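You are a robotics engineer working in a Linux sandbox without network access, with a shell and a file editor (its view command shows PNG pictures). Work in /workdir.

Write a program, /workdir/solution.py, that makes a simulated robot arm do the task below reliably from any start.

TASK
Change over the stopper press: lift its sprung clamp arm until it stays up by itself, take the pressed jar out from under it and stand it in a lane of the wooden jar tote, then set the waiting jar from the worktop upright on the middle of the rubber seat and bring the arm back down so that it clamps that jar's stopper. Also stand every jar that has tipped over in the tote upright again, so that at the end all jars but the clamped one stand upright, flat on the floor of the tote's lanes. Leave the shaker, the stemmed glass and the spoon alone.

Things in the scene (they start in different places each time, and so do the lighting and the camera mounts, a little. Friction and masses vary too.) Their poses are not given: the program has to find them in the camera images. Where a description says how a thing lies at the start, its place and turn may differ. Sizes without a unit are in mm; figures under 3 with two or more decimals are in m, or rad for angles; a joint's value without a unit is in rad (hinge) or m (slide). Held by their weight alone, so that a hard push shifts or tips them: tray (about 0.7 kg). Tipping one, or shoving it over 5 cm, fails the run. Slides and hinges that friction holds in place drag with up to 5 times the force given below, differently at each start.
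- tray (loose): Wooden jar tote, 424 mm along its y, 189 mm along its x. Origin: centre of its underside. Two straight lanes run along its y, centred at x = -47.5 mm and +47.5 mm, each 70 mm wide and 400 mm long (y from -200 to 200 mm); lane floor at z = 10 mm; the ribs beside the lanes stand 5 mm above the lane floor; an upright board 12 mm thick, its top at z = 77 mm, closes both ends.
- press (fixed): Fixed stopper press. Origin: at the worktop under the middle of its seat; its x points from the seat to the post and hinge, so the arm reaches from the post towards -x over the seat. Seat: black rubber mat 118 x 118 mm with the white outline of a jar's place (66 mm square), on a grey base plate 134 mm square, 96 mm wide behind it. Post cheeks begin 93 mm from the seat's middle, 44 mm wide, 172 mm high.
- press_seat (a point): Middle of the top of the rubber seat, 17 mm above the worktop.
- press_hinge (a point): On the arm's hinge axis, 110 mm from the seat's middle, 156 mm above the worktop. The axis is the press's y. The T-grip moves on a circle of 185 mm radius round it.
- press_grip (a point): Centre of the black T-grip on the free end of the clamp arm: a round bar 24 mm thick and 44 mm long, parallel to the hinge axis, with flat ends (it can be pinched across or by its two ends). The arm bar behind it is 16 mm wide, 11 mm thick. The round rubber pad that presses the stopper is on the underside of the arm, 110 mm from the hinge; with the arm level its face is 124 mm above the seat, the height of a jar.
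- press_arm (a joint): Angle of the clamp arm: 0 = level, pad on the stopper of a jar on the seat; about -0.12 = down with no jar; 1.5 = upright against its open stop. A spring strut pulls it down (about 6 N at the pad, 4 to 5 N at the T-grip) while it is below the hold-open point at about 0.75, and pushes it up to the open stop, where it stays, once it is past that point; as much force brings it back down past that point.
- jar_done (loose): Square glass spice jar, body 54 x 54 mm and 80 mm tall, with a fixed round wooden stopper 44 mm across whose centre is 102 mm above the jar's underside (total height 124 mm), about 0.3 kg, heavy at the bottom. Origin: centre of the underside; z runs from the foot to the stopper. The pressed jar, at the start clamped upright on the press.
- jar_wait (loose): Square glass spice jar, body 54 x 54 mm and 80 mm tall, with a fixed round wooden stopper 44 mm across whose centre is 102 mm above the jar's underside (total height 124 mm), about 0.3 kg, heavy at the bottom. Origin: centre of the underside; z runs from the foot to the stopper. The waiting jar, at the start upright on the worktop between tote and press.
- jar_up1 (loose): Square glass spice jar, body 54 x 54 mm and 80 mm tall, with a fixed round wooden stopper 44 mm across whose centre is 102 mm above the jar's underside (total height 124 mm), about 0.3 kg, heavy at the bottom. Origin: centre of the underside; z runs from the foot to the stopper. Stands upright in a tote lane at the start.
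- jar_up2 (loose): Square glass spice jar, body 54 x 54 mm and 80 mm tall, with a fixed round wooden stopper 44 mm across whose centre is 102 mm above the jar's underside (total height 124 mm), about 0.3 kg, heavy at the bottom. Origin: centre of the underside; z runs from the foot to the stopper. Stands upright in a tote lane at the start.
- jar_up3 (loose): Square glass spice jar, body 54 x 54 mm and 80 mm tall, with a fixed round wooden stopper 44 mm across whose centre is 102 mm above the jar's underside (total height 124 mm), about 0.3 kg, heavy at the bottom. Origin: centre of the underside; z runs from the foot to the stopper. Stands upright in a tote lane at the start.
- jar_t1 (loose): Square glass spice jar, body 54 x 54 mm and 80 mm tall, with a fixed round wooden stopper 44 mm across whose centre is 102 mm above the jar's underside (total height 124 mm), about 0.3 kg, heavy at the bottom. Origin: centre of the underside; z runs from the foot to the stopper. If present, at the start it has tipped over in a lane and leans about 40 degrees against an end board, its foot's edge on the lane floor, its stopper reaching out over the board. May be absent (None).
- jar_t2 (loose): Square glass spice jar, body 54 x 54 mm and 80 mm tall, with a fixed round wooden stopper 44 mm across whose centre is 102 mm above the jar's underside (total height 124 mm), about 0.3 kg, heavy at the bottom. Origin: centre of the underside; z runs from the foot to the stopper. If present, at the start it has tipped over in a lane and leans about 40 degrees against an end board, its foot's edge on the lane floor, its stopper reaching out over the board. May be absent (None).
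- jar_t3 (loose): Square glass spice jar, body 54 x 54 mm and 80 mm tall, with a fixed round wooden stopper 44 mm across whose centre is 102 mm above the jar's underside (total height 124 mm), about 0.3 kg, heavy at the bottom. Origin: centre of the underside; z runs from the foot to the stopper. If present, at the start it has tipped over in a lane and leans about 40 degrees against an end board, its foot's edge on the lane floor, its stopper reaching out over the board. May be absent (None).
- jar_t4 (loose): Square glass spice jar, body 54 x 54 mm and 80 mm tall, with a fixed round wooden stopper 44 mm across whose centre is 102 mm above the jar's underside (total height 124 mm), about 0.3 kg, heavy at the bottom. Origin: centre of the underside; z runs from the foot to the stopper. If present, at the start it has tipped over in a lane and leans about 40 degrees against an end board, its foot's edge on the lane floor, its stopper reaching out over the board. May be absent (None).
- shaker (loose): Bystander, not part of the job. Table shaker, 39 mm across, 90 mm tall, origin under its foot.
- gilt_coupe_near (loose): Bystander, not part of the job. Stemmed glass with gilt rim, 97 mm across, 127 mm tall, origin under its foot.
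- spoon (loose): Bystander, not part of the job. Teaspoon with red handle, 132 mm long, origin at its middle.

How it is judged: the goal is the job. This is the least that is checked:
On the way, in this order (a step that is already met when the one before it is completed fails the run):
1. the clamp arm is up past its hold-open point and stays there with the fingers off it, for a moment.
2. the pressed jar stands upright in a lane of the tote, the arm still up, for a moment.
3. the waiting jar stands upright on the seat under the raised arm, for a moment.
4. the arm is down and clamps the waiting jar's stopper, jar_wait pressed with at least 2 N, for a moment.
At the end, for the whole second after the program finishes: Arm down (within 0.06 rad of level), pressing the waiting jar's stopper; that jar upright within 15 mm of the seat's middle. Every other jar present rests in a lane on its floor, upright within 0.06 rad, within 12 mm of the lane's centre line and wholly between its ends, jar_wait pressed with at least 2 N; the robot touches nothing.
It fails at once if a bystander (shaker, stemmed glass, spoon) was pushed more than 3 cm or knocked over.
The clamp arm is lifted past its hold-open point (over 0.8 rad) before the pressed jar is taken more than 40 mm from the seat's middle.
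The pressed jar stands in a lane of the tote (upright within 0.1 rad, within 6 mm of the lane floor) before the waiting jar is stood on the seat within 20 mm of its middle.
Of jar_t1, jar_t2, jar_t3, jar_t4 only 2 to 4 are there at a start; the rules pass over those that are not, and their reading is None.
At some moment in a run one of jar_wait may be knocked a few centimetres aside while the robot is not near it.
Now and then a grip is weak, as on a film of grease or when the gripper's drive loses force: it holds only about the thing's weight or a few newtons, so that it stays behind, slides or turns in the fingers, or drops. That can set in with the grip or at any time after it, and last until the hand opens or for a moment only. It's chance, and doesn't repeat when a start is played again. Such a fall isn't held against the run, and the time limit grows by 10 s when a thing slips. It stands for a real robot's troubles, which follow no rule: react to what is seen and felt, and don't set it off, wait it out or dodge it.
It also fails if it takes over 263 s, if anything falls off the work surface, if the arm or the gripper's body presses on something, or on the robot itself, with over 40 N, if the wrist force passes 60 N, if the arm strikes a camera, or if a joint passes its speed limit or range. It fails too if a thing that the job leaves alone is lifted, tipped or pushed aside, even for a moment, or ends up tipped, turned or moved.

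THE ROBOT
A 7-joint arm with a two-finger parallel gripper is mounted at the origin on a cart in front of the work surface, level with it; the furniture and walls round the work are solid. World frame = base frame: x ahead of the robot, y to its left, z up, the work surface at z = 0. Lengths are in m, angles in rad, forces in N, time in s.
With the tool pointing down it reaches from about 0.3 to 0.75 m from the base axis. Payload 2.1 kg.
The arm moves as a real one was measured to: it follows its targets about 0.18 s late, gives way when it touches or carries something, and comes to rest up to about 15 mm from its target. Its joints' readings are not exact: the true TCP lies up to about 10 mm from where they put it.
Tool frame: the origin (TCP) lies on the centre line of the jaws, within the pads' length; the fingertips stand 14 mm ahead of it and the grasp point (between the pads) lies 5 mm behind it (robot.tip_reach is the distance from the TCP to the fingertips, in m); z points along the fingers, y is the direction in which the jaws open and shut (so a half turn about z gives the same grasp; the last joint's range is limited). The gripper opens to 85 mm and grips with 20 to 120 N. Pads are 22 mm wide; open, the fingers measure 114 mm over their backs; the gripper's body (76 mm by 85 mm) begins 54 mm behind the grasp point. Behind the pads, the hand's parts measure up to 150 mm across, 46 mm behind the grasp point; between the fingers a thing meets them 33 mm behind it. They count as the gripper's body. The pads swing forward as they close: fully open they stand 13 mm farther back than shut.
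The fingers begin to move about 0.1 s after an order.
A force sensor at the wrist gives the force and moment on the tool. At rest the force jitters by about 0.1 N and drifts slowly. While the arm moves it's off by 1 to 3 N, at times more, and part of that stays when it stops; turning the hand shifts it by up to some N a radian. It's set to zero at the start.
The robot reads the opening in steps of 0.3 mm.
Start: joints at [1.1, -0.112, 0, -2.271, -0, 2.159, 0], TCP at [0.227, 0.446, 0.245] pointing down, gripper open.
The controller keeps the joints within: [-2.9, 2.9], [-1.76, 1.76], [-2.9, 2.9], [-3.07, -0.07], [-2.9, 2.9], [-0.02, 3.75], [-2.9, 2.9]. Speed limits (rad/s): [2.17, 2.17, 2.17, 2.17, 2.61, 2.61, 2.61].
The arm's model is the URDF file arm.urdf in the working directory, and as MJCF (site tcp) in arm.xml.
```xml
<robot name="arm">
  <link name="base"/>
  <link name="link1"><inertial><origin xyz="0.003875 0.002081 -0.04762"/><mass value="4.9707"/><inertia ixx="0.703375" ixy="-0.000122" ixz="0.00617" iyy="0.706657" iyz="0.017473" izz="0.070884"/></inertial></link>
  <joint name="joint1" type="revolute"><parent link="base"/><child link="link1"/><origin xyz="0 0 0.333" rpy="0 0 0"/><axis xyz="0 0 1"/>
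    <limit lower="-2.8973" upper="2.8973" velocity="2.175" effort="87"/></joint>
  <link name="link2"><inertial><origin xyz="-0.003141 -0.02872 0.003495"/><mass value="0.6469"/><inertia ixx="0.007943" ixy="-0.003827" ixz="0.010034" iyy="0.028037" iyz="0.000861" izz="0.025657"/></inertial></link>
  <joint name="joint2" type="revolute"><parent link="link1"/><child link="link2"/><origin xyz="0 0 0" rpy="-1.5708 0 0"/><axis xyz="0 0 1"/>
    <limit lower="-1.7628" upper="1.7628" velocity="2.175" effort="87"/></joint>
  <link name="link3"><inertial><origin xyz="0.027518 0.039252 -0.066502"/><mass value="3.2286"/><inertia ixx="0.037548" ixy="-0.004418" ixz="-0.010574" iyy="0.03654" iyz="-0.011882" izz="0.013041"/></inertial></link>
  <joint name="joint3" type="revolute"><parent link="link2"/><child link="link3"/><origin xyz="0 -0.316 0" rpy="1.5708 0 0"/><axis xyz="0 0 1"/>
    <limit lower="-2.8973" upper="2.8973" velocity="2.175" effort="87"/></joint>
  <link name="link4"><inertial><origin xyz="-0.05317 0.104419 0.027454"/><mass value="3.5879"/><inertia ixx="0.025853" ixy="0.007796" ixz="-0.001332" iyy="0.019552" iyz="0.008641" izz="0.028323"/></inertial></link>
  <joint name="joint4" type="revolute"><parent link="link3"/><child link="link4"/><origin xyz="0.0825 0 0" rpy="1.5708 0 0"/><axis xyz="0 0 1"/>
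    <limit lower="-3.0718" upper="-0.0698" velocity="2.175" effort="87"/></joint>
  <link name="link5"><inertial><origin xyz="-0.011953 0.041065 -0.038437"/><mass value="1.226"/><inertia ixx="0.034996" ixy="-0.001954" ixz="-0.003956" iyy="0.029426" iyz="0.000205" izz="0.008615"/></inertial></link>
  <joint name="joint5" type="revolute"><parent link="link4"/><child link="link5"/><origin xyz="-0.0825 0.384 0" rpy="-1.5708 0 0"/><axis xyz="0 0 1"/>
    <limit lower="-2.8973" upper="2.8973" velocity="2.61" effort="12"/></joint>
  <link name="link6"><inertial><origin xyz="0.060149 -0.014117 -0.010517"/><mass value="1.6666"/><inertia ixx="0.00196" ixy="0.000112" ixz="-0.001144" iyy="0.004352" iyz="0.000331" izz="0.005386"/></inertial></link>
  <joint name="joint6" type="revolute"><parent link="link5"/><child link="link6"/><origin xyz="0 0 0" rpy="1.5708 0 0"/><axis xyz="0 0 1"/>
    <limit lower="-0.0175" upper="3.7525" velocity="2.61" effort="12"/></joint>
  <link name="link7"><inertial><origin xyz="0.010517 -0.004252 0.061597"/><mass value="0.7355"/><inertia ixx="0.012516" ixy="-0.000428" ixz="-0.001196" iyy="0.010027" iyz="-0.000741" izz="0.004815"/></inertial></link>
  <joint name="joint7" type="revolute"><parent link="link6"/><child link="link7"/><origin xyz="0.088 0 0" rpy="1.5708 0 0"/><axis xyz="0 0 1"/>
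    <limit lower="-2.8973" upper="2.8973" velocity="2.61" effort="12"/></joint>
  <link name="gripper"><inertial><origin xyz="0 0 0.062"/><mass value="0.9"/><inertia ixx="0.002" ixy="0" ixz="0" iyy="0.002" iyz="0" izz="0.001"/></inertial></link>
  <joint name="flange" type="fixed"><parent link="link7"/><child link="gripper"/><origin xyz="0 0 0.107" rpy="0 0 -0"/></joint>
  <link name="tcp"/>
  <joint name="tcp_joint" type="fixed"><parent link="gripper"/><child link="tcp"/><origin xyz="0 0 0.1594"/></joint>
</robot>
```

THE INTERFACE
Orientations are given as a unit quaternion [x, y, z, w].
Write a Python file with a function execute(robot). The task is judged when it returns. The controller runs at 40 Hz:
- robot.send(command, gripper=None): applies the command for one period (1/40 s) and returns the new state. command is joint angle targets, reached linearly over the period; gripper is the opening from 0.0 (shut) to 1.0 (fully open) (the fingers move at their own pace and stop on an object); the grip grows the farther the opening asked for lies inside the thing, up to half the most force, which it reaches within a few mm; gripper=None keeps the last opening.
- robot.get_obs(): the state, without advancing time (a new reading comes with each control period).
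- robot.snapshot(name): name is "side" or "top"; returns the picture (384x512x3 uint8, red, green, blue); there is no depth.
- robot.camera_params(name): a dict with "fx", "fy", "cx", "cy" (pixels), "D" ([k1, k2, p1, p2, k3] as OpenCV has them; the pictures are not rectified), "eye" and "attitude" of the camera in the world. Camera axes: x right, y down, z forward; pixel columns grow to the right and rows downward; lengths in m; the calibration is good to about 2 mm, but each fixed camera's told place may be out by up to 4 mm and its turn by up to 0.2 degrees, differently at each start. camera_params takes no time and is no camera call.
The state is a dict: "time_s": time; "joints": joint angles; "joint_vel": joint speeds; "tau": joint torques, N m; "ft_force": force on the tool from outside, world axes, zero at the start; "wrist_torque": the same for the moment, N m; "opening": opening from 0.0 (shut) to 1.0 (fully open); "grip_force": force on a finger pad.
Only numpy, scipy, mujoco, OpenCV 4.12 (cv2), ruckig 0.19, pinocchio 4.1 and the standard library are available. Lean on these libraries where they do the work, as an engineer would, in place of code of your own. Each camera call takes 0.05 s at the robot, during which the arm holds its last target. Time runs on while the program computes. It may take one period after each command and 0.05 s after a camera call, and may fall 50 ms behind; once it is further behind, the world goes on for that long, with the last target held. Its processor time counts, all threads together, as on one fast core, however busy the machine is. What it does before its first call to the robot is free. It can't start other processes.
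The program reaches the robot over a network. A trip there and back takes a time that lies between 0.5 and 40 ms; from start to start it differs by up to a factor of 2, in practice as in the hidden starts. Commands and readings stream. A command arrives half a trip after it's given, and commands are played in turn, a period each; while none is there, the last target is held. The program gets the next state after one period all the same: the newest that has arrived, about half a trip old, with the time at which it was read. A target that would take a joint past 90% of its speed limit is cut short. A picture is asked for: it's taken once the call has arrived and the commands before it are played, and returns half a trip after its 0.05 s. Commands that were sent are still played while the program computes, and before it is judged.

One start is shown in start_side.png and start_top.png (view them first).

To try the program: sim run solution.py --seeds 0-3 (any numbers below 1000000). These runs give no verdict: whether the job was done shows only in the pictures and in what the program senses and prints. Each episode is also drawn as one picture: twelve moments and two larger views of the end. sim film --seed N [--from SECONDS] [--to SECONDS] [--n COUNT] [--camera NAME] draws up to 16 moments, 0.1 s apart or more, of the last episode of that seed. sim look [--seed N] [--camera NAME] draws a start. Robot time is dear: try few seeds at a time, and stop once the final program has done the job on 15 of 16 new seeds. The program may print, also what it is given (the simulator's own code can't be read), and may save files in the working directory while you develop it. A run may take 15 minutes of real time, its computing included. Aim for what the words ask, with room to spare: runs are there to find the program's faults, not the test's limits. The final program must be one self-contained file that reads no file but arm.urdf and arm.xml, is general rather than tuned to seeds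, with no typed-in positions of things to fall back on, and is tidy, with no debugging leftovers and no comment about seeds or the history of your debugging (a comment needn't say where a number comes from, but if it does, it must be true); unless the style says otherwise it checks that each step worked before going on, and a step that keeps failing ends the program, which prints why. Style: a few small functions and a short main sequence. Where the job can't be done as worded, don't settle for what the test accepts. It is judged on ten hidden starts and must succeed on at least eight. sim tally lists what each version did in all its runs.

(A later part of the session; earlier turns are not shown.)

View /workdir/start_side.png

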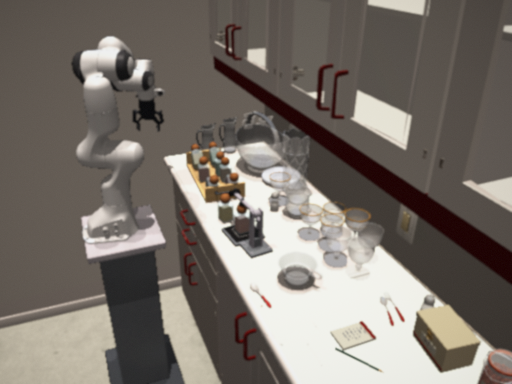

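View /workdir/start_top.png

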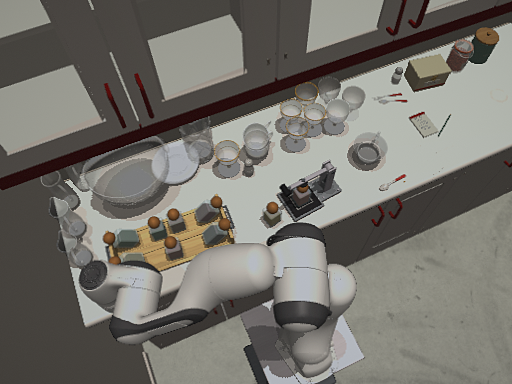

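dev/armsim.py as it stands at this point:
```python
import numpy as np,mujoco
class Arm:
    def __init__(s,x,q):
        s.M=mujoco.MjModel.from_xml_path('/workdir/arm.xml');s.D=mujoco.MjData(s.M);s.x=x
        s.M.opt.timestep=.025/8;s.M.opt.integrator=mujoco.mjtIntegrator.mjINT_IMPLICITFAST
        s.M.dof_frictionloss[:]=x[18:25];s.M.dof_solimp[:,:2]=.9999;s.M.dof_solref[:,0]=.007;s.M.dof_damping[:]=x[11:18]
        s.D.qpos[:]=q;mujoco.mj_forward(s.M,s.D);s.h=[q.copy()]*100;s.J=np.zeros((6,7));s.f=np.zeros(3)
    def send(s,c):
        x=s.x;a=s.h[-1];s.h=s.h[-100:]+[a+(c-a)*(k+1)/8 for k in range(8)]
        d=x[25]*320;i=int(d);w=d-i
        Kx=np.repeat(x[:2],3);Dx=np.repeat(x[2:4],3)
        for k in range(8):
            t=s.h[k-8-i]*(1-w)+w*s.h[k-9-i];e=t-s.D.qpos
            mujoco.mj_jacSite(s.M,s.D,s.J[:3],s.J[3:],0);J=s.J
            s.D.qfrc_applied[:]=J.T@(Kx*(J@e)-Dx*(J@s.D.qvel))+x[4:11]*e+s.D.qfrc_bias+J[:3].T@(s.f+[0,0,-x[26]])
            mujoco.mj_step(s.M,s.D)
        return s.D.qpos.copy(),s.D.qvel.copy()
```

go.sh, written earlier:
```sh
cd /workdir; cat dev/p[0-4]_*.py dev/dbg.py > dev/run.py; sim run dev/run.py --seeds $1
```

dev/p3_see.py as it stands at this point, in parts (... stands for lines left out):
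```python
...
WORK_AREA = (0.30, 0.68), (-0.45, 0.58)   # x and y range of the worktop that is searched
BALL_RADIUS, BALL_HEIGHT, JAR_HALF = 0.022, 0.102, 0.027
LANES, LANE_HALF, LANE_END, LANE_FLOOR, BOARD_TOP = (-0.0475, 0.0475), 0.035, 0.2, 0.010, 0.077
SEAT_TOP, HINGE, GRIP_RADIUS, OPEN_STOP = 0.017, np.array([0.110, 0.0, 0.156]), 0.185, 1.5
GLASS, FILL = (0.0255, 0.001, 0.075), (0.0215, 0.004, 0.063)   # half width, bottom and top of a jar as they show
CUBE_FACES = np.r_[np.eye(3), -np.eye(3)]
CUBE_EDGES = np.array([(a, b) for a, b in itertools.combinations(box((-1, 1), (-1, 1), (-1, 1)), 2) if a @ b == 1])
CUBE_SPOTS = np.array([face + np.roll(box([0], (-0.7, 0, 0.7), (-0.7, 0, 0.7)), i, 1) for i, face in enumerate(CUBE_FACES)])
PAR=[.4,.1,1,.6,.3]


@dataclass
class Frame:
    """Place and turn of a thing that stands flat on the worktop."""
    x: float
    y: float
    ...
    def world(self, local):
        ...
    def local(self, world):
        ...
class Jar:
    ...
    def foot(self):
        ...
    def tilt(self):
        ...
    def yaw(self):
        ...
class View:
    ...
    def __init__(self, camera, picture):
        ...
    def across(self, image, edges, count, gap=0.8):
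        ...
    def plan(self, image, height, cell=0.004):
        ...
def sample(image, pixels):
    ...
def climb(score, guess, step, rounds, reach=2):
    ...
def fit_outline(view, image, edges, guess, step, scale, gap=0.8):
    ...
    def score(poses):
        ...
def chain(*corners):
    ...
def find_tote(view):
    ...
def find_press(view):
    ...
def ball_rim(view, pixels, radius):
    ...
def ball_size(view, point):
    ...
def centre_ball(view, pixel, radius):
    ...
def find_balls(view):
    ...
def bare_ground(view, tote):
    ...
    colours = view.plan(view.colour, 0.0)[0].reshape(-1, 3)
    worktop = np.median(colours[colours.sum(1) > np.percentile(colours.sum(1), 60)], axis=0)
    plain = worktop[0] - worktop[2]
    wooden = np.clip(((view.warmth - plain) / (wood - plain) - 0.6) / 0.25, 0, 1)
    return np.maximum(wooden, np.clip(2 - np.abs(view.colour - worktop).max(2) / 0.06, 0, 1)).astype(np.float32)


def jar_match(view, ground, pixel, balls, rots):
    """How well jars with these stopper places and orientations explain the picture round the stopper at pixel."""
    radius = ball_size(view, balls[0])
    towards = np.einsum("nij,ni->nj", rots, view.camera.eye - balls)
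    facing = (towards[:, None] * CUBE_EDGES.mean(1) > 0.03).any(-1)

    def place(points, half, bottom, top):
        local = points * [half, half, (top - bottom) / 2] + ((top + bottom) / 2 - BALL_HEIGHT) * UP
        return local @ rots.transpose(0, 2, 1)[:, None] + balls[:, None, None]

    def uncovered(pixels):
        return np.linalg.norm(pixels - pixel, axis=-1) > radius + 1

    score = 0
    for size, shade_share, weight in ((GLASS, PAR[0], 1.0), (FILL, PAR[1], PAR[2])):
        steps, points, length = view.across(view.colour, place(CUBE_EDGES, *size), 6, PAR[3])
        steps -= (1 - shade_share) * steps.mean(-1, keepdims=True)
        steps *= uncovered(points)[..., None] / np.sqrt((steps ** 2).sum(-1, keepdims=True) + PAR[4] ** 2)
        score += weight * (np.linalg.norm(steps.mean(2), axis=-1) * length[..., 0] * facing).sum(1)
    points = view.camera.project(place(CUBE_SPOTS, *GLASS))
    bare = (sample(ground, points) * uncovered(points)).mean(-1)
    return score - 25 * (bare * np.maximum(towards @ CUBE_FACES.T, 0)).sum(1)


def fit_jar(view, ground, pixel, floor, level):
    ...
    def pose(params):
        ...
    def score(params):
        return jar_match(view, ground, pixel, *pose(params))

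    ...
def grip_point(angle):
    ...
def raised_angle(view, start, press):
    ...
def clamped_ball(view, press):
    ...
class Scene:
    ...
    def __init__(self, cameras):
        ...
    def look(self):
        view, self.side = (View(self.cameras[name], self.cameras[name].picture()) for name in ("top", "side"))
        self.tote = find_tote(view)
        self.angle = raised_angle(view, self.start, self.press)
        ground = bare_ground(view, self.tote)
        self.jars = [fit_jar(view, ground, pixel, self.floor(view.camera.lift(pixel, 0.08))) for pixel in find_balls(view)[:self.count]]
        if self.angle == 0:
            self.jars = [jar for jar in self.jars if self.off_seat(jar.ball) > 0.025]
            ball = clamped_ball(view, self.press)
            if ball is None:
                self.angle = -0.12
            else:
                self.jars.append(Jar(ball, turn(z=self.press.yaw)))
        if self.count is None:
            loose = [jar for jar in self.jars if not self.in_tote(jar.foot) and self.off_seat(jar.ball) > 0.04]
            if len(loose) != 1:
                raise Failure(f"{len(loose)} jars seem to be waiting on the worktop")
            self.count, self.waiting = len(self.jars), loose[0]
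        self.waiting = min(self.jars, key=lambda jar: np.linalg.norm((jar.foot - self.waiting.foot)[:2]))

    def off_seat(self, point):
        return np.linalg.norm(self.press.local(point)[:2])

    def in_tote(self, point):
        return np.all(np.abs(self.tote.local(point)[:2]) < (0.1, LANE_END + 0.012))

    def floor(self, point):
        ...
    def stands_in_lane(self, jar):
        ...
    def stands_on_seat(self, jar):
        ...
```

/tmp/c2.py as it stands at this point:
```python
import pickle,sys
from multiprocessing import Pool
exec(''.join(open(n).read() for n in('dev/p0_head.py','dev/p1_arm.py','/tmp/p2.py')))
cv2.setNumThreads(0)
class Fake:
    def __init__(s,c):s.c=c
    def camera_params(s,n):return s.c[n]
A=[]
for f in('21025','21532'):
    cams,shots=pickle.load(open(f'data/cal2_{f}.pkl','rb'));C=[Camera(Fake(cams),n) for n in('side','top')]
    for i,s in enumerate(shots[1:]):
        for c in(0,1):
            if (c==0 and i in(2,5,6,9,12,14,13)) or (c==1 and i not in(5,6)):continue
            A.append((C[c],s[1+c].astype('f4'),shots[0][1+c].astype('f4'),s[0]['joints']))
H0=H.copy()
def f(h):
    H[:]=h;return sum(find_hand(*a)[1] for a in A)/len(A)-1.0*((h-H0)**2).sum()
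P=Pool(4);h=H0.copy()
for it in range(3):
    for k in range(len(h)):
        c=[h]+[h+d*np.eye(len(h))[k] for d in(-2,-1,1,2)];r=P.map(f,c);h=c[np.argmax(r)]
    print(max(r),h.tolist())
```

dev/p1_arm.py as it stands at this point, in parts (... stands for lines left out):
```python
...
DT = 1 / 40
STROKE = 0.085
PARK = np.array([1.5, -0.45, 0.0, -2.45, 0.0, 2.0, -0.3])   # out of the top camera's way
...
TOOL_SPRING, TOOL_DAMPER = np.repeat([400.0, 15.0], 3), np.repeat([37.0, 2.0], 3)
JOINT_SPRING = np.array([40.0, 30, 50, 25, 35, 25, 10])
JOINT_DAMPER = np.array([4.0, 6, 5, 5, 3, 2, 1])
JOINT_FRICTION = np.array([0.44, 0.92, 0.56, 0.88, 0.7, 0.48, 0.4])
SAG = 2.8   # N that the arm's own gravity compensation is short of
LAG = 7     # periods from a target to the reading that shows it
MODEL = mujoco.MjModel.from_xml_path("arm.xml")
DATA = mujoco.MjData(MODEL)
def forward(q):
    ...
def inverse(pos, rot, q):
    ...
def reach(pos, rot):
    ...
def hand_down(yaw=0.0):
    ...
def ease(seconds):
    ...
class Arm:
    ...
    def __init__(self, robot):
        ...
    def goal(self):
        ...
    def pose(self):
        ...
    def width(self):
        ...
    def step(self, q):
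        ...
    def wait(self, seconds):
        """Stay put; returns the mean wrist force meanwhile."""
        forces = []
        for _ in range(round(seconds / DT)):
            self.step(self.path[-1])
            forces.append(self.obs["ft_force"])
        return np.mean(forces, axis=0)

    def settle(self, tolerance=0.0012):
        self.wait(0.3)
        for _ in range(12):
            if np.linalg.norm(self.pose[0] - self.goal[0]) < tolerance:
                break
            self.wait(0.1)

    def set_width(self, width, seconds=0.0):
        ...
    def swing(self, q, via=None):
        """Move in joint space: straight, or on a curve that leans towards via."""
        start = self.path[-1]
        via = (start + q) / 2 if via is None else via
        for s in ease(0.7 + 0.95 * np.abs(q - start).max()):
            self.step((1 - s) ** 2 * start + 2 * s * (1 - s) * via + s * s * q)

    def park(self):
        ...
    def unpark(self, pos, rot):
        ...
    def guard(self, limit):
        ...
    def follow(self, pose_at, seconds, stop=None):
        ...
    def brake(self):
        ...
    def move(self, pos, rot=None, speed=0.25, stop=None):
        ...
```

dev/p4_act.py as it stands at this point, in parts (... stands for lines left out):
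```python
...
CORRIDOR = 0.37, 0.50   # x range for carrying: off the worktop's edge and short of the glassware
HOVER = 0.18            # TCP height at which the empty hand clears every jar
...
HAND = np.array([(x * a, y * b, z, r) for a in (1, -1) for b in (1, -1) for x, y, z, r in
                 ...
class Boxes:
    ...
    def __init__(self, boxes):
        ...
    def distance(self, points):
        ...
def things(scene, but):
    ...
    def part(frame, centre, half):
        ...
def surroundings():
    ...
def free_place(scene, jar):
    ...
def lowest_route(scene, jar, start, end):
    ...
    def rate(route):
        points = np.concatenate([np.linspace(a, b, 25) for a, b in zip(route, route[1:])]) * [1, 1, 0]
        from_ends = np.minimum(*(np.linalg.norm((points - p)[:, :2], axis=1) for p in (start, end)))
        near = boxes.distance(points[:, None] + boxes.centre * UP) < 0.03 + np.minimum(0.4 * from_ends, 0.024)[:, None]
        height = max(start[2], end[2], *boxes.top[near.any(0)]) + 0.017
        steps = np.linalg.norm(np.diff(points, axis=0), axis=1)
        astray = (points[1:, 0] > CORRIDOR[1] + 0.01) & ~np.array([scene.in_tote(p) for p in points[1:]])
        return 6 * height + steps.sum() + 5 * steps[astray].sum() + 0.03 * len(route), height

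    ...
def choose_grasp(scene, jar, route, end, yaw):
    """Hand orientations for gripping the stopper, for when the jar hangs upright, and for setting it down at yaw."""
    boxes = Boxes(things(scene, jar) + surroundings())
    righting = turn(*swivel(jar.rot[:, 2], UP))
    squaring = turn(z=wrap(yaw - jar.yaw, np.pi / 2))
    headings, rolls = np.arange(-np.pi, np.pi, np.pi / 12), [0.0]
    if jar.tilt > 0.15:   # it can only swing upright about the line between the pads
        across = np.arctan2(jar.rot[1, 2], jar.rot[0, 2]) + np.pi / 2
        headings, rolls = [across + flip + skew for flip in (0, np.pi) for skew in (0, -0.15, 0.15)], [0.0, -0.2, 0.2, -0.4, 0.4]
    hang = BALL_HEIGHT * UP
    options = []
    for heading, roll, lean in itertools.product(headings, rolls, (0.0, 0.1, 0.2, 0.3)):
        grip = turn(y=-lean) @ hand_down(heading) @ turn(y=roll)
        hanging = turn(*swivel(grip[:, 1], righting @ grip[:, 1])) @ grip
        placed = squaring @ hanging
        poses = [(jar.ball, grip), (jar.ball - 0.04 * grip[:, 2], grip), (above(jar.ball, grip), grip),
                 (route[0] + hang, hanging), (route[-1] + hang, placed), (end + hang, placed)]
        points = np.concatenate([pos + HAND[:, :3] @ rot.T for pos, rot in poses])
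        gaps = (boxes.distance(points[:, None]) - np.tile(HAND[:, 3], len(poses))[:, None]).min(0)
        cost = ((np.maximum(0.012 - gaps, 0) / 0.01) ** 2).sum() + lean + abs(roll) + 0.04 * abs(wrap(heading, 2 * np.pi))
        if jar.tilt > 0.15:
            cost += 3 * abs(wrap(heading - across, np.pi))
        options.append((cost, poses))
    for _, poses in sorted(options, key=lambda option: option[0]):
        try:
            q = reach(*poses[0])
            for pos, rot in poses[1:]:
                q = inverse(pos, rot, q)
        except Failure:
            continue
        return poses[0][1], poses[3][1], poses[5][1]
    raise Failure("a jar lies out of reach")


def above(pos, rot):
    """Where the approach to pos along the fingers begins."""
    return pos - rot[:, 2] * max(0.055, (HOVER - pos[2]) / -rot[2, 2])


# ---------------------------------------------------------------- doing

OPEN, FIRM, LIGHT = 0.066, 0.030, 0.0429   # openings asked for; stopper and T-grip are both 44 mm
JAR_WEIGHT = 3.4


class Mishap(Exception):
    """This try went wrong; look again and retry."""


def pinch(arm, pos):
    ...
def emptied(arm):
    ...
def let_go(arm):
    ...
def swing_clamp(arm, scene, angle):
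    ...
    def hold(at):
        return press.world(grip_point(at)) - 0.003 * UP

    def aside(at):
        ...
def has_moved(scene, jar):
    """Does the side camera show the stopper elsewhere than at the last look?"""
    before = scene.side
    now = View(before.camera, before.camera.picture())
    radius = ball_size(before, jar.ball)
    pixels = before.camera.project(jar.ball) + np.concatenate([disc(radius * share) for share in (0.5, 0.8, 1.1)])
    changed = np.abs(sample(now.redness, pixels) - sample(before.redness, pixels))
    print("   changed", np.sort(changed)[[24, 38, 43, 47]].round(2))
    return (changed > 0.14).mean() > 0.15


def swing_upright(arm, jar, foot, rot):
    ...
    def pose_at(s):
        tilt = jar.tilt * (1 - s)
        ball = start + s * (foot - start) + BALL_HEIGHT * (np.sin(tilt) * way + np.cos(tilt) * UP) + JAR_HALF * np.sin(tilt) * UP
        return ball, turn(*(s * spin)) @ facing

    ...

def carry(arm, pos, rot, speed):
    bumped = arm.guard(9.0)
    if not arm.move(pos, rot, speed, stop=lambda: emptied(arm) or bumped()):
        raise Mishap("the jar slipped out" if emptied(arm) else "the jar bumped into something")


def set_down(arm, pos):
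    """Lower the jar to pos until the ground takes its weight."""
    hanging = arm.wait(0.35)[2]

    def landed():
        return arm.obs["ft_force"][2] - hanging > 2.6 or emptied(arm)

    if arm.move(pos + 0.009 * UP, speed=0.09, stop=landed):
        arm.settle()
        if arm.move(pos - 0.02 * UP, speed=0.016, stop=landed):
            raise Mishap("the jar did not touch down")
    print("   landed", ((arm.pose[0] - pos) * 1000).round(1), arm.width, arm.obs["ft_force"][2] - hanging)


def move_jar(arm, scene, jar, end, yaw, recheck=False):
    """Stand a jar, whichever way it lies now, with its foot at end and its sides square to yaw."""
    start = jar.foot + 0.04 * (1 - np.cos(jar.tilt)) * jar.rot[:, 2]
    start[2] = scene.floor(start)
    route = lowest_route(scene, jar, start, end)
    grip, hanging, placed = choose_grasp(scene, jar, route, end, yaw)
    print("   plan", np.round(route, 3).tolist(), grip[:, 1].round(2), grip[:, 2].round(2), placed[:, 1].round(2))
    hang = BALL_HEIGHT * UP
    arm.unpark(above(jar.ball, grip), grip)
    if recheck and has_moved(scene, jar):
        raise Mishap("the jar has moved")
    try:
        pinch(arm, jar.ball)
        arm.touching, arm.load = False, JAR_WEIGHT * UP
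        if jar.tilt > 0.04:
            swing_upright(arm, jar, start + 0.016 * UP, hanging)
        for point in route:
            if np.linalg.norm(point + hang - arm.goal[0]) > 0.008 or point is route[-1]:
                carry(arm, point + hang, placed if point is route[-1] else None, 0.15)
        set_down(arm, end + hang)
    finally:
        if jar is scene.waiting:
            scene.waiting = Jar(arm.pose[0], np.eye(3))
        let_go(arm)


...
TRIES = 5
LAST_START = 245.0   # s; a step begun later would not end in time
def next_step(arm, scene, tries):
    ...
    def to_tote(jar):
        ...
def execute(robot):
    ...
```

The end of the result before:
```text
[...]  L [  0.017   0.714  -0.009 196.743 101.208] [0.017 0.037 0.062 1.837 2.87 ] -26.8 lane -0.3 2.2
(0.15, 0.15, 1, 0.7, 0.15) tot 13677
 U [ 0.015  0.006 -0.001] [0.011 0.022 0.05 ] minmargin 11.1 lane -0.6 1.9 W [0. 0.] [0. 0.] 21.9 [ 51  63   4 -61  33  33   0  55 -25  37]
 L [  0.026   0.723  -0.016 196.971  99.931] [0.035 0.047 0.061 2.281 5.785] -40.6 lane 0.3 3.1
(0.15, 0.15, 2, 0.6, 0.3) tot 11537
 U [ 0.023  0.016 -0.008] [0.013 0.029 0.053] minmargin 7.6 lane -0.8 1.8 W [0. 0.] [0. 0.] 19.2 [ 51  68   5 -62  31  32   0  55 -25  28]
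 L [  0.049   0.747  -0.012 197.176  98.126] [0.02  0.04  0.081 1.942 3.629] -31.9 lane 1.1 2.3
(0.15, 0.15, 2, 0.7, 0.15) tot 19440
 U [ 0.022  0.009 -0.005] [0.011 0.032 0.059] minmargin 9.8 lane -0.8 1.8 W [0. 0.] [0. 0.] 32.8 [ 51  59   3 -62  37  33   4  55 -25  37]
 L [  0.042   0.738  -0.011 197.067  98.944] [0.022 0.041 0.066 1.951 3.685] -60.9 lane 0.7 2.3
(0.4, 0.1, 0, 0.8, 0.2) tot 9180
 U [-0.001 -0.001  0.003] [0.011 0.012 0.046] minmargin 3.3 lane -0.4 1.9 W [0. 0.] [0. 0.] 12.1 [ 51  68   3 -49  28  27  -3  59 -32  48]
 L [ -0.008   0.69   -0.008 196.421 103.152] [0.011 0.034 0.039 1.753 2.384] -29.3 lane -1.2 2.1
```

```bash
cd /workdir; cat > /tmp/id2.py <<'E'
import sys,pickle;sys.path.insert(0,'dev')
from armsim import *
from scipy.optimize import least_squares
from multiprocessing import Pool
np.set_printoptions(suppress=True,linewidth=200,precision=3)
L=pickle.load(open('data/run_20970.pkl','rb'))['steps']
segs=[]
for a,b in((0,23),(30,37),(43,50),(56,64),(70,77),(87,94)):
    S=[s for s in L if a<=s[2]['time_s']<b]
    k=next(i for i,s in enumerate(S) if np.abs(s[2]['joint_vel']).max()<.01 or i>200);S=S[k:]
    C=[];Q=[];W=[]
    for p,s in zip([S[0]]+S,S):
        for i in range(max(0,round((s[2]['time_s']-p[2]['time_s'])*40)-1)):C.append(p[0]);Q.append(p[2]['joints']);W.append(0)
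        C.append(s[0]);Q.append(s[2]['joints']);W.append(len(W)>30)
    segs.append(tuple(map(np.array,(C,Q,W))))
x0=np.array([400,15,37,2,40,30,50,25,35,25,10,4,6,5,5,3,2,1,.55,1.15,.7,1.1,.87,.6,.5,.11,2.8])
def res(z):
    o=[]
    for C,Q,W in segs:
        a=Arm(x0*np.exp(z),Q[0]);o.append(((np.array([a.send(c)[0] for c in C])-Q)*W[:,None]).ravel())
    return np.r_[np.concatenate(o),z*.03]
P=Pool(4)
def jac(z):
    r=P.map(res,[z]+[z+.02*e for e in np.eye(len(z))]);return (np.array(r[1:])-r[0]).T/.02
print(res(x0*0)[:-27].reshape(-1,7).std(0)*1000)
r=least_squares(res,x0*0,jac,max_nfev=15);x=x0*np.exp(r.x);print(x,r.fun[:-27].reshape(-1,7).std(0)*1000);np.save('data/arm2.npy',x)
E
time OMP_NUM_THREADS=1 python /tmp/id2.py
```

```text
[8.594 7.406 7.937 6.201 3.868 7.065 2.58 ]
[520.594  29.233  39.086   3.065  55.037  38.638  57.963  66.598  89.843  49.75   21.411   5.63    6.879   5.683  11.233   6.61    3.843   1.714   0.869   1.594   0.739   1.662   2.012   1.14
   0.986   0.127   4.512] [2.259 5.575 2.358 5.357 1.932 2.634 1.788]

real	0m58.593s
user	2m51.706s
sys	0m0.441s
```

```bash
cd /workdir; python - <<'E'
def sub(f,*prs):
    s=open(f).read()
    for a,b in prs:
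        assert a in s,a
        s=s.replace(a,b)
    open(f,'w').write(s)
sub('dev/p3_see.py',("PAR=[.4,.1,1,.6,.3]\n",""),
("def jar_match(view, ground, pixel, balls, rots):","def jar_match(view, ground, pixel, shapes, balls, rots):"),
("for size, shade_share, weight in ((GLASS, PAR[0], 1.0), (FILL, PAR[1], PAR[2])):","for shape in shapes:"),
("place(CUBE_EDGES, *size), 6, PAR[3])","place(CUBE_EDGES, *shape), 6)"),("(1 - shade_share) * steps.mean(-1, keepdims=True)","0.6 * steps.mean(-1, keepdims=True)   # shadow edges count less than colour edges"),("PAR[4]","0.2"),("score += weight * (","score += ("),
("jar_match(view, ground, pixel, *pose(params))","jar_match(view, ground, pixel, [GLASS, FILL] if level else [GLASS], *pose(params))"),
("[fit_jar(view, ground, pixel, self.floor(view.camera.lift(pixel, 0.08))) for","[self.find_jar(view, ground, pixel) for"),
("    def off_seat(self",'''    def find_jar(self, view, ground, pixel):
        place = view.camera.lift(pixel, BALL_HEIGHT)
        floors = {self.floor(place + [*step, 0]) for step in disc(0.055)}
        floor = self.floor(place)
        jar = fit_jar(view, ground, pixel, floor, level=floors == {floor} and floor != LANE_FLOOR)
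        x, y, _ = jar.rot[:, 2] @ turn(z=self.tote.yaw)
        if floor == LANE_FLOOR and abs(self.tote.local(jar.ball)[1]) > 0.185 and 0.55 < jar.tilt < 0.95 and abs(x) < 0.08:
            jar.rot = turn(z=self.tote.yaw) @ turn(x=-np.sign(y) * jar.tilt)   # an end board squares what leans on it
        return jar

    def off_seat(self'''))
sub('dev/p1_arm.py',("        for s in ease(0.7 + 0.95 * np.abs(q - start).max()):\n            self.step((1 - s) ** 2 * start + 2 * s * (1 - s) * via + s * s * q)",
'''
        def curve(seconds):
            s = ease(seconds)[:, None]
            return (1 - s) ** 2 * start + 2 * s * (1 - s) * via + s * s * q

        peak = np.abs(np.diff(curve(1.0), axis=0)).max() / DT
        for target in curve(max(0.7 + 0.45 * peak, peak / 1.45)):
            self.step(target)'''),("def settle(self, tolerance=0.0012)","def settle(self, tolerance=0.0015)"))
s=open('dev/p4_act.py').read()
a=s.index("def set_down");b=s.index("def move_jar")
s=s[:a]+'''def set_down(arm, pos):
    """Lower the jar to pos until the ground takes its weight."""
    hanging = arm.wait(0.35)[2]

    def landed():
        return arm.obs["ft_force"][2] - hanging > 2.6 or emptied(arm)

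    arm.move(pos + 0.011 * UP, speed=0.09, stop=landed)
    if arm.wait(0.1)[2] - hanging < 1.5:
        arm.settle()
        if arm.move(pos - 0.015 * UP, speed=0.014, stop=landed):
            raise Mishap("the jar did not touch down")
    if emptied(arm):
        raise Mishap("the jar slipped out")
    print("   landed", ((arm.pose[0] - pos) * 1000).round(1), round(arm.width * 1000, 1), round(arm.obs["ft_force"][2] - hanging, 1))


'''+s[b:]
open('dev/p4_act.py','w').write(s)
sub('dev/p4_act.py',("0.030, 0.0429","0.030, 0.0428"),("JAR_WEIGHT = 3.4","JAR_WEIGHT = 3.4\nBITE = 0.003 * UP   # how far the TCP goes below the middle of what it grips"),
("press.world(grip_point(at)) - 0.003 * UP","press.world(grip_point(at)) - BITE"),
("        return ball, turn","        return ball - BITE, turn"),
("    hang = BALL_HEIGHT * UP\n    arm.unpark","    hang = BALL_HEIGHT * UP - BITE\n    arm.unpark"),
("pinch(arm, jar.ball)","pinch(arm, jar.ball - BITE)"),("]) + 0.017","]) + 0.019"),("start + 0.016 * UP","start + 0.018 * UP"),
("47]].round(2))","47]].round(2).tolist())"))
E
sh dev/go.sh 10-13
```

```text
seed 10: ran (133.76 s, 2.35 s of it while the program computed)
  peaks (forces smoothed over 0.04 s; joint_speed as a share of its limit): {'wrist_N': 11.29, 'joint_speed': 0.67}
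  printed:
    id 21334
    calibrated on 9 views, misfit 0.12 px
       a=0.00 T(480,263,-0.069) N(-2,128,t0.73,y0.00) N(-3,4,t0.01,y0.03) N(-1,-124,t0.82,y0.00) F(-1,39,t0.02,y0.06) F(-3,-36,t0.01,y0.01) F(-1,-124,t0.81,y0.00) W(-195,42,t0.00,y0.56) D(1,3,t0.00,y0.00)
     19.6 s: stand up the far right jar in the tote
       plan [[0.517, 0.127, 0.034], [0.52, 0.152, 0.034]] [ 1.  -0.1  0. ] [ 0. -0. -1.] [ 1.  -0.1  0. ]
       landed [-0.4 -0.1  8.1] 41.1 2.7
       a=0.00 T(479,263,-0.072) N(-2,129,t0.71,y0.00) N(-2,4,t0.01,y0.03) N(1,-122,t0.85,y0.00) F(-1,39,t0.02,y0.06) F(-2,-35,t0.01,y0.01) F(-0,-95,t0.01,y-0.07) W(-195,42,t0.00,y0.56) D(1,3,t0.00,y0.00)
     34.4 s: stand up the near right jar in the tote
       plan [[0.424, 0.135, 0.034], [0.427, 0.197, 0.034]] [ 1.  -0.1  0. ] [ 0. -0. -1.] [ 1.  -0.1  0. ]
       landed [1.6 1.3 4.1] 41.1 3.0
       a=0.00 T(479,263,-0.072) N(-3,127,t0.73,y0.00) N(-2,3,t0.01,y0.04) N(0,-59,t0.01,y-0.02) F(-2,39,t0.02,y0.07) F(-2,-35,t0.01,y-0.00) F(-0,-95,t0.01,y-0.07) W(-195,42,t0.00,y0.56) D(1,3,t0.00,y0.00)
     49.3 s: stand up the near left jar in the tote
       plan [[0.439, 0.401, 0.034], [0.441, 0.394, 0.034]] [ 1.  -0.1  0. ] [ 0. -0. -1.] [ 1.  -0.1  0. ]
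       landed [1.2 1.7 6. ] 41.1 2.5
       a=0.00 T(479,263,-0.071) N(-1,116,t0.01,y0.05) N(-2,3,t0.01,y0.04) N(-0,-59,t0.01,y-0.02) F(-1,38,t0.01,y0.04) F(-2,-35,t0.01,y-0.00) F(-1,-95,t0.01,y-0.07) W(-258,88,t0.09,y0.55) D(1,3,t0.00,y0.00)
     62.8 s: lift the clamp arm
       a=1.50 T(479,263,-0.071) N(-1,116,t0.01,y0.05) N(-2,3,t0.01,y0.04) N(-0,-59,t0.01,y-0.02) F(-2,38,t0.02,y0.03) F(-2,-35,t0.01,y-0.00) F(-1,-95,t0.01,y-0.07) W(-258,88,t0.09,y0.55) D(0,3,t0.00,y-0.02)
     78.7 s: take the pressed jar to the tote
       plan [[0.461, -0.273, 0.096], [0.37, 0.016, 0.096], [0.421, 0.113, 0.096]] [1. 0. 0.] [ 0.  0. -1.] [ 1.  -0.2  0. ]
       landed [-0.1  0.4  0.4] 41.3 1.5
       a=1.50 T(479,263,-0.071) N(0,116,t0.02,y0.07) N(-2,3,t0.01,y0.04) N(-0,-59,t0.01,y-0.02) N(-1,-152,t0.01,y-0.03) F(-1,39,t0.02,y0.06) F(-2,-35,t0.01,y0.01) F(-1,-95,t0.01,y-0.07) W(-258,88,t0.09,y0.55)
     97.1 s: set the waiting jar on the seat
       plan [[0.49, 0.006, 0.08], [0.458, -0.273, 0.08]] [1. 0. 0.] [ 0.  0. -1.] [ 0.8 -0.5  0. ]
       changed [0.009999999776482582, 0.019999999552965164, 0.019999999552965164, 0.019999999552965164]
       landed [ 0.7 -0.7  4.8] 41.1 4.8
       a=1.50 T(479,263,-0.071) N(0,116,t0.02,y0.07) N(-2,3,t0.01,y0.04) N(-0,-59,t0.01,y-0.02) N(-0,-152,t0.02,y-0.04) F(-1,39,t0.02,y0.06) F(-2,-35,t0.01,y-0.00) F(-0,-94,t0.01,y-0.07) W(2,-0,t0.00,y0.03)
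    116.0 s: bring the clamp arm down
       a=0.00 T(479,263,-0.072) N(-1,116,t0.01,y0.05) N(-2,3,t0.01,y0.04) N(0,-59,t0.01,y-0.02) N(0,-152,t0.03,y-0.05) F(-2,39,t0.02,y0.07) F(-2,-35,t0.01,y-0.00) F(-0,-95,t0.01,y-0.07) W(2,1,t0.00,y0.00)
    131.9 s: done, 7 jars stand in the tote and the waiting jar is clamped
seed 11: ran (119.07 s, 1.77 s of it while the program computed)
  peaks (forces smoothed over 0.04 s; joint_speed as a share of its limit): {'wrist_N': 11.64, 'joint_speed': 0.68}
  printed:
    id 21443
    calibrated on 9 views, misfit 0.12 px
       a=0.00 T(486,168,-0.097) N(2,126,t0.78,y0.00) N(3,-1,t0.03,y-0.01) N(-3,-123,t0.83,y0.00) F(-0,41,t0.01,y0.00) F(4,-42,t0.01,y0.04) W(-171,-19,t0.00,y0.47) D(4,2,t0.00,y0.00)
     19.5 s: stand up the near right jar in the tote
       plan [[0.423, 0.041, 0.034], [0.431, 0.099, 0.034]] [ 1.  -0.1  0. ] [ 0. -0. -1.] [ 1.  -0.1  0. ]
       landed [1.1 0.4 5.4] 41.1 5.3
       a=0.00 T(486,168,-0.095) N(3,126,t0.78,y0.00) N(4,2,t0.03,y-0.04) N(1,-58,t0.03,y-0.06) F(-0,41,t0.01,y0.00) F(3,-42,t0.01,y0.04) W(-207,-39,t0.08,y0.51) D(4,2,t0.00,y0.00)
     35.0 s: stand up the near left jar in the tote
       plan [[0.454, 0.306, 0.034], [0.45, 0.298, 0.034]] [ 1.  -0.1  0. ] [ 0. -0. -1.] [ 1.  -0.1  0. ]
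       landed [1.6 1.  6.5] 41.1 3.3
       a=0.00 T(486,168,-0.094) N(1,112,t0.02,y0.10) N(4,1,t0.03,y-0.04) N(1,-58,t0.03,y-0.06) F(-0,41,t0.01,y0.00) F(3,-42,t0.01,y0.04) W(-207,-38,t0.08,y0.53) D(4,2,t0.00,y0.00)
     48.7 s: lift the clamp arm
       a=1.49 T(486,168,-0.094) N(1,112,t0.02,y0.10) N(4,1,t0.03,y-0.04) N(1,-58,t0.03,y-0.06) F(-0,41,t0.01,y0.00) F(3,-42,t0.01,y0.04) W(-208,-39,t0.08,y0.49) D(3,1,t0.00,y-0.00)
     64.7 s: take the pressed jar to the tote
       plan [[0.468, -0.3, 0.148], [0.518, 0.01, 0.148]] [1.  0.  0.1] [ 0.1  0.  -1. ] [ 1.  -0.   0.1]
       landed [ 0.5 -0.1  0.6] 41.3 1.8
       a=1.49 T(486,168,-0.093) N(1,112,t0.02,y0.10) N(4,2,t0.03,y-0.04) N(2,-58,t0.03,y-0.06) F(-0,40,t0.01,y0.00) F(4,-43,t0.01,y0.04) F(-2,-155,t0.01,y0.01) W(-208,-39,t0.08,y0.48)
     83.3 s: set the waiting jar on the seat
       plan [[0.446, -0.079, 0.08], [0.467, -0.297, 0.08]] [1. 0. 0.] [ 0.  0. -1.] [ 0.9 -0.5 -0. ]
       changed [0.009999999776482582, 0.009999999776482582, 0.009999999776482582, 0.019999999552965164]
       landed [1.  0.2 3.4] 41.1 2.7
       a=1.49 T(486,168,-0.095) N(1,112,t0.02,y0.10) N(4,1,t0.03,y-0.04) N(2,-58,t0.03,y-0.06) F(-0,40,t0.01,y0.00) F(3,-42,t0.01,y0.04) F(-2,-155,t0.01,y0.01) W(1,-2,t0.00,y-0.02)
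    101.4 s: bring the clamp arm down
       a=0.00 T(486,168,-0.094) N(1,112,t0.02,y0.10) N(3,1,t0.02,y-0.05) N(1,-58,t0.03,y-0.06) F(-0,40,t0.01,y0.00) F(2,-42,t0.01,y0.04) F(-2,-155,t0.01,y0.01) W(1,-2,t0.00,y0.00)
    117.4 s: done, 6 jars stand in the tote and the waiting jar is clamped
seed 12: ran (144.18 s, 2.67 s of it while the program computed)
  peaks (forces smoothed over 0.04 s; joint_speed as a share of its limit): {'wrist_N': 11.81, 'joint_speed': 0.67}
  printed:
    id 20788
    calibrated on 9 views, misfit 0.13 px
       a=0.00 T(495,252,-0.069) N(-3,128,t0.75,y0.00) N(-1,7,t0.01,y0.09) N(1,-126,t0.73,y0.00) F(-5,133,t0.66,y0.00) F(-4,48,t0.01,y0.04) F(-1,-32,t0.01,y-0.04) F(-1,-126,t0.72,y0.00) W(-180,-21,t0.00,y0.06) D(6,5,t0.00,y-0.00)
     19.7 s: stand up the far right jar in the tote
       plan [[0.532, 0.116, 0.034], [0.535, 0.143, 0.034]] [ 1.  -0.1  0. ] [ 0. -0. -1.] [ 1.  -0.1  0. ]
       landed [1.  0.4 6.9] 41.1 2.8
       a=0.00 T(495,253,-0.069) N(-3,127,t0.75,y0.00) N(-1,6,t0.01,y0.09) N(1,-126,t0.73,y0.00) F(-5,132,t0.65,y0.00) F(-4,47,t0.01,y0.04) F(-3,-30,t0.05,y0.06) F(1,-92,t0.01,y-0.04) W(-180,-21,t0.00,y0.06) D(6,5,t0.00,y-0.00)
     34.9 s: stand up the near right jar in the tote
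       plan [[0.439, 0.124, 0.034], [0.443, 0.188, 0.034]] [ 1.  -0.1  0. ] [ 0. -0. -1.] [ 1.  -0.1  0. ]
       landed [1.7 0.6 5.3] 41.1 4.4
       a=0.00 T(495,253,-0.071) N(-3,126,t0.76,y0.00) N(-1,13,t0.02,y-0.07) N(5,-44,t0.01,y-0.00) F(-6,131,t0.66,y0.00) F(-4,47,t0.01,y0.05) F(2,-31,t0.05,y0.07) F(2,-92,t0.01,y-0.04) W(-180,-21,t0.00,y0.06) D(6,5,t0.00,y-0.00)
     49.7 s: stand up the far left jar in the tote
       plan [[0.546, 0.387, 0.034], [0.551, 0.382, 0.034]] [ 1.  -0.1  0.1] [ 0.1 -0.  -1. ] [ 1.  -0.1  0.1]
       landed [0.9 2.  9.4] 40.8 3.0
       a=0.00 T(495,254,-0.069) N(-2,125,t0.76,y0.00) N(-1,13,t0.02,y-0.08) N(5,-44,t0.01,y-0.00) F(-1,123,t0.02,y0.11) F(-4,46,t0.01,y0.05) F(2,-32,t0.05,y0.07) F(1,-94,t0.01,y-0.04) W(-180,-21,t0.00,y0.06) D(6,5,t0.00,y-0.00)
     63.4 s: stand up the near left jar in the tote
       plan [[0.454, 0.39, 0.034], [0.456, 0.383, 0.034]] [ 1.  -0.1  0. ] [ 0. -0. -1.] [ 1.  -0.1  0. ]
       landed [2.  0.8 6.2] 41.1 3.6
       a=0.00 T(495,254,-0.067) N(0,110,t0.02,y0.02) N(-1,13,t0.02,y-0.08) N(5,-44,t0.01,y-0.01) F(0,123,t0.01,y0.12) F(-5,46,t0.02,y0.04) F(1,-32,t0.05,y0.07) F(1,-93,t0.01,y-0.04) W(-180,-21,t0.00,y0.06) D(5,5,t0.00,y-0.00)
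     76.8 s: lift the clamp arm
       a=1.50 T(495,254,-0.068) N(1,110,t0.02,y0.02) N(-1,13,t0.02,y-0.08) N(4,-44,t0.01,y-0.00) F(-0,123,t0.01,y0.12) F(-4,46,t0.01,y0.05) F(2,-31,t0.05,y0.07) F(1,-93,t0.01,y-0.04) W(-180,-21,t0.00,y0.06) D(5,3,t0.00,y-0.10)
     92.7 s: take the pressed jar to the tote
       plan [[0.48, -0.274, 0.099], [0.37, -0.085, 0.099], [0.437, 0.104, 0.099]] [1. 0. 0.] [ 0.  0. -1.] [1.  0.1 0. ]
       landed [-0.3  0.   0.3] 41.1 2.4
       a=1.50 T(495,254,-0.067) N(2,110,t0.01,y0.06) N(-1,13,t0.02,y-0.08) N(5,-44,t0.01,y-0.01) N(-2,-153,t0.01,y0.07) F(0,123,t0.01,y0.12) F(-4,46,t0.01,y0.04) F(1,-32,t0.04,y0.07) F(2,-93,t0.01,y-0.04) W(-180,-21,t0.00,y0.06)
    111.3 s: set the waiting jar on the seat
       plan [[0.472, -0.088, 0.036], [0.478, -0.268, 0.036]] [1. 0. 0.] [ 0.  0. -1.] [ 1.  -0.1  0. ]
       changed [0.009999999776482582, 0.03999999910593033, 0.05000000074505806, 0.07999999821186066]
       landed [-0.1  0.6  0.9] 41.1 3.6
       a=1.50 T(495,254,-0.068) N(1,110,t0.01,y0.06) N(-1,13,t0.02,y-0.08) N(5,-44,t0.01,y-0.00) N(-1,-153,t0.01,y0.07) F(-0,123,t0.01,y0.11) F(-4,46,t0.01,y0.05) F(2,-31,t0.05,y0.07) F(1,-93,t0.01,y-0.04) W(-1,-2,t0.00,y0.00)
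    126.7 s: bring the clamp arm down
       a=0.00 T(495,254,-0.067) N(2,110,t0.01,y0.06) N(-1,13,t0.02,y-0.08) N(4,-44,t0.01,y-0.01) N(-2,-153,t0.01,y0.07) F(0,123,t0.01,y0.11) F(-4,46,t0.01,y0.04) F(1,-32,t0.04,y0.07) F(1,-93,t0.01,y-0.04) W(-2,-2,t0.00,y-0.00)
    142.4 s: done, 8 jars stand in the tote and the waiting jar is clamped
seed 13: ran (177.01 s, 3.74 s of it while the program computed)
  peaks (forces smoothed over 0.04 s; joint_speed as a share of its limit): {'wrist_N': 10.99, 'joint_speed': 0.67}
  printed:
    id 20113
    calibrated on 9 views, misfit 0.16 px
       a=0.00 T(478,219,-0.053) N(0,125,t0.81,y0.00) N(-1,-4,t0.01,y-0.01) N(0,-123,t0.84,y0.00) F(-2,127,t0.78,y0.00) F(1,47,t0.01,y0.03) F(-1,-36,t0.01,y-0.02) F(1,-128,t0.72,y0.00) W(-170,1,t0.00,y0.12) D(5,5,t0.00,y0.00)
     19.5 s: stand up the far right jar in the tote
       plan [[0.52, 0.083, 0.034], [0.52, 0.109, 0.034]] [ 1.  -0.1  0. ] [ 0. -0. -1.] [ 1.  -0.1  0. ]
       landed [-1.1  0.1  7.4] 41.1 3.7
       a=0.00 T(478,220,-0.054) N(0,125,t0.80,y0.00) N(-1,-4,t0.01,y-0.01) N(0,-123,t0.84,y0.00) F(-2,126,t0.78,y0.00) F(0,47,t0.01,y0.01) F(-2,-32,t0.00,y-0.05) F(0,-91,t0.02,y0.00) W(-170,1,t0.00,y0.12) D(5,5,t0.00,y0.00)
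     34.6 s: stand up the near right jar in the tote
       plan [[0.424, 0.089, 0.034], [0.427, 0.144, 0.034]] [ 1.  -0.1  0. ] [ 0. -0. -1.] [ 1.  -0.1  0. ]
       landed [1.7 0.5 5.2] 41.1 4.3
       a=0.00 T(478,220,-0.054) N(0,125,t0.80,y0.00) N(-0,4,t0.04,y0.07) N(2,-59,t0.01,y-0.08) F(-2,126,t0.79,y0.00) F(0,46,t0.01,y0.01) F(-2,-32,t0.00,y-0.05) F(0,-90,t0.02,y-0.01) W(-170,1,t0.00,y0.12) D(5,5,t0.00,y0.00)
     49.8 s: stand up the far left jar in the tote
       plan [[0.531, 0.351, 0.034], [0.533, 0.343, 0.034]] [ 1.  -0.1  0. ] [ 0. -0. -1.] [ 1.  -0.1  0. ]
       landed [1.4 0.4 8.9] 41.1 2.5
       a=0.00 T(478,219,-0.052) N(1,125,t0.81,y0.00) N(-0,5,t0.04,y0.07) N(2,-58,t0.01,y-0.09) F(1,117,t0.01,y0.12) F(1,47,t0.01,y0.02) F(-2,-32,t0.00,y-0.05) F(0,-90,t0.02,y-0.01) W(-130,23,t0.00,y0.03) D(5,5,t0.00,y0.00)
     63.3 s: stand up the near left jar in the tote
       plan [[0.439, 0.356, 0.034], [0.437, 0.348, 0.034]] [ 1.  -0.1  0. ] [ 0. -0. -1.] [ 1.  -0.1  0. ]
       landed [1.9 1.  7.4] 41.1 2.9
       a=0.00 T(478,219,-0.051) N(1,114,t0.01,y0.12) N(-0,5,t0.04,y0.07) N(2,-58,t0.01,y-0.09) F(1,116,t0.01,y0.12) F(1,47,t0.01,y0.01) F(-2,-32,t0.00,y-0.05) F(0,-90,t0.02,y-0.02) W(-130,23,t0.00,y0.06) D(5,5,t0.00,y0.00)
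     76.8 s: lift the clamp arm
       a=1.50 T(478,220,-0.052) N(0,114,t0.01,y0.12) N(-0,4,t0.04,y0.07) N(2,-58,t0.01,y-0.09) F(0,116,t0.01,y0.12) F(0,47,t0.01,y0.02) F(-2,-32,t0.00,y-0.05) F(0,-90,t0.02,y-0.01) W(-130,23,t0.00,y0.03) D(5,4,t0.00,y0.10)
     92.3 s: take the pressed jar to the tote
       plan [[0.464, -0.229, 0.096], [0.396, -0.155, 0.096], [0.423, 0.068, 0.096]] [1. 0. 0.] [ 0.  0. -1.] [ 1. -0.  0.]
       landed [1.4 0.6 0.7] 41.1 5.8
       a=1.50 T(478,219,-0.052) N(0,114,t0.01,y0.12) N(-0,5,t0.04,y0.07) N(3,-58,t0.01,y-0.09) N(0,-149,t0.03,y-0.04) F(1,117,t0.01,y0.12) F(1,47,t0.01,y0.01) F(-2,-32,t0.00,y-0.05) F(0,-90,t0.02,y-0.01) W(-130,23,t0.00,y0.03)
    110.1 s: set the waiting jar on the seat
       plan [[0.5, -0.098, 0.036], [0.461, -0.224, 0.036]] [1. 0. 0.] [ 0.  0. -1.] [ 1. -0.  0.]
       changed [0.019999999552965164, 0.03999999910593033, 0.05999999865889549, 0.07999999821186066]
       landed [-0.5 -0.5  0.9] 41.1 5.7
       a=1.50 T(478,220,-0.051) N(1,114,t0.01,y0.12) N(-0,4,t0.04,y0.07) N(2,-58,t0.01,y-0.09) N(0,-149,t0.03,y-0.05) F(1,117,t0.01,y0.11) F(1,47,t0.01,y0.02) F(-2,-32,t0.00,y-0.05) F(0,-90,t0.02,y-0.02) W(11,19,t1.26,y0.16)
    125.6 s: set the waiting jar on the seat
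       plan [[0.408, -0.235, 0.036], [0.461, -0.224, 0.036]] [0. 1. 0.] [ 0.4 -0.  -0.9] [0.2 1.  0. ]
             the fingers met something on the way down
       a=1.50 T(478,220,-0.051) N(1,114,t0.01,y0.12) N(-0,4,t0.04,y0.07) N(2,-58,t0.01,y-0.09) N(0,-149,t0.03,y-0.05) F(1,116,t0.01,y0.12) F(1,46,t0.01,y0.01) F(-2,-32,t0.00,y-0.05) F(0,-90,t0.02,y-0.02) W(11,19,t1.26,y0.16)
    136.9 s: set the waiting jar on the seat
       plan [[0.408, -0.235, 0.036], [0.461, -0.224, 0.036]] [0. 1. 0.] [ 0.4 -0.  -0.9] [0.2 1.  0. ]
             the fingers met something on the way down
       a=1.50 T(478,219,-0.052) N(0,114,t0.01,y0.12) N(-0,5,t0.04,y0.07) N(3,-58,t0.01,y-0.09) N(0,-149,t0.02,y-0.02) F(1,116,t0.01,y0.12) F(1,47,t0.01,y0.02) F(-2,-32,t0.00,y-0.05) F(0,-91,t0.02,y0.00) W(12,20,t1.26,y0.16)
    148.3 s: set the waiting jar on the seat
       plan [[0.408, -0.235, 0.036], [0.461, -0.224, 0.036]] [0.1 1.  0. ] [ 0.4 -0.  -0.9] [0.2 1.  0. ]
             the fingers met something on the way down
       a=1.50 T(478,219,-0.052) N(1,114,t0.01,y0.14) N(-0,5,t0.04,y0.07) N(3,-58,t0.01,y-0.09) N(0,-149,t0.03,y-0.04) F(1,116,t0.01,y0.12) F(1,47,t0.01,y0.02) F(-2,-32,t0.00,y-0.05) F(0,-90,t0.02,y-0.01) W(1,-1,t0.00,y-0.04)
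    159.7 s: bring the clamp arm down
       a=0.00 T(478,220,-0.051) N(1,114,t0.01,y0.12) N(-0,4,t0.04,y0.07) N(2,-58,t0.01,y-0.09) N(0,-149,t0.03,y-0.05) F(1,116,t0.01,y0.12) F(1,47,t0.01,y0.02) F(-2,-32,t0.00,y-0.05) F(0,-90,t0.02,y-0.02) W(1,-0,t0.00,y0.00)
    175.1 s: done, 8 jars stand in the tote and the waiting jar is clamped
seed 10 drawn, picture: /workdir/pics/film_34_10.png
seed 11 drawn, picture: /workdir/pics/film_34_11.png
seed 12 drawn, picture: /workdir/pics/film_34_12.png
seed 13 drawn, picture: /workdir/pics/film_34_13.png
4 run
```

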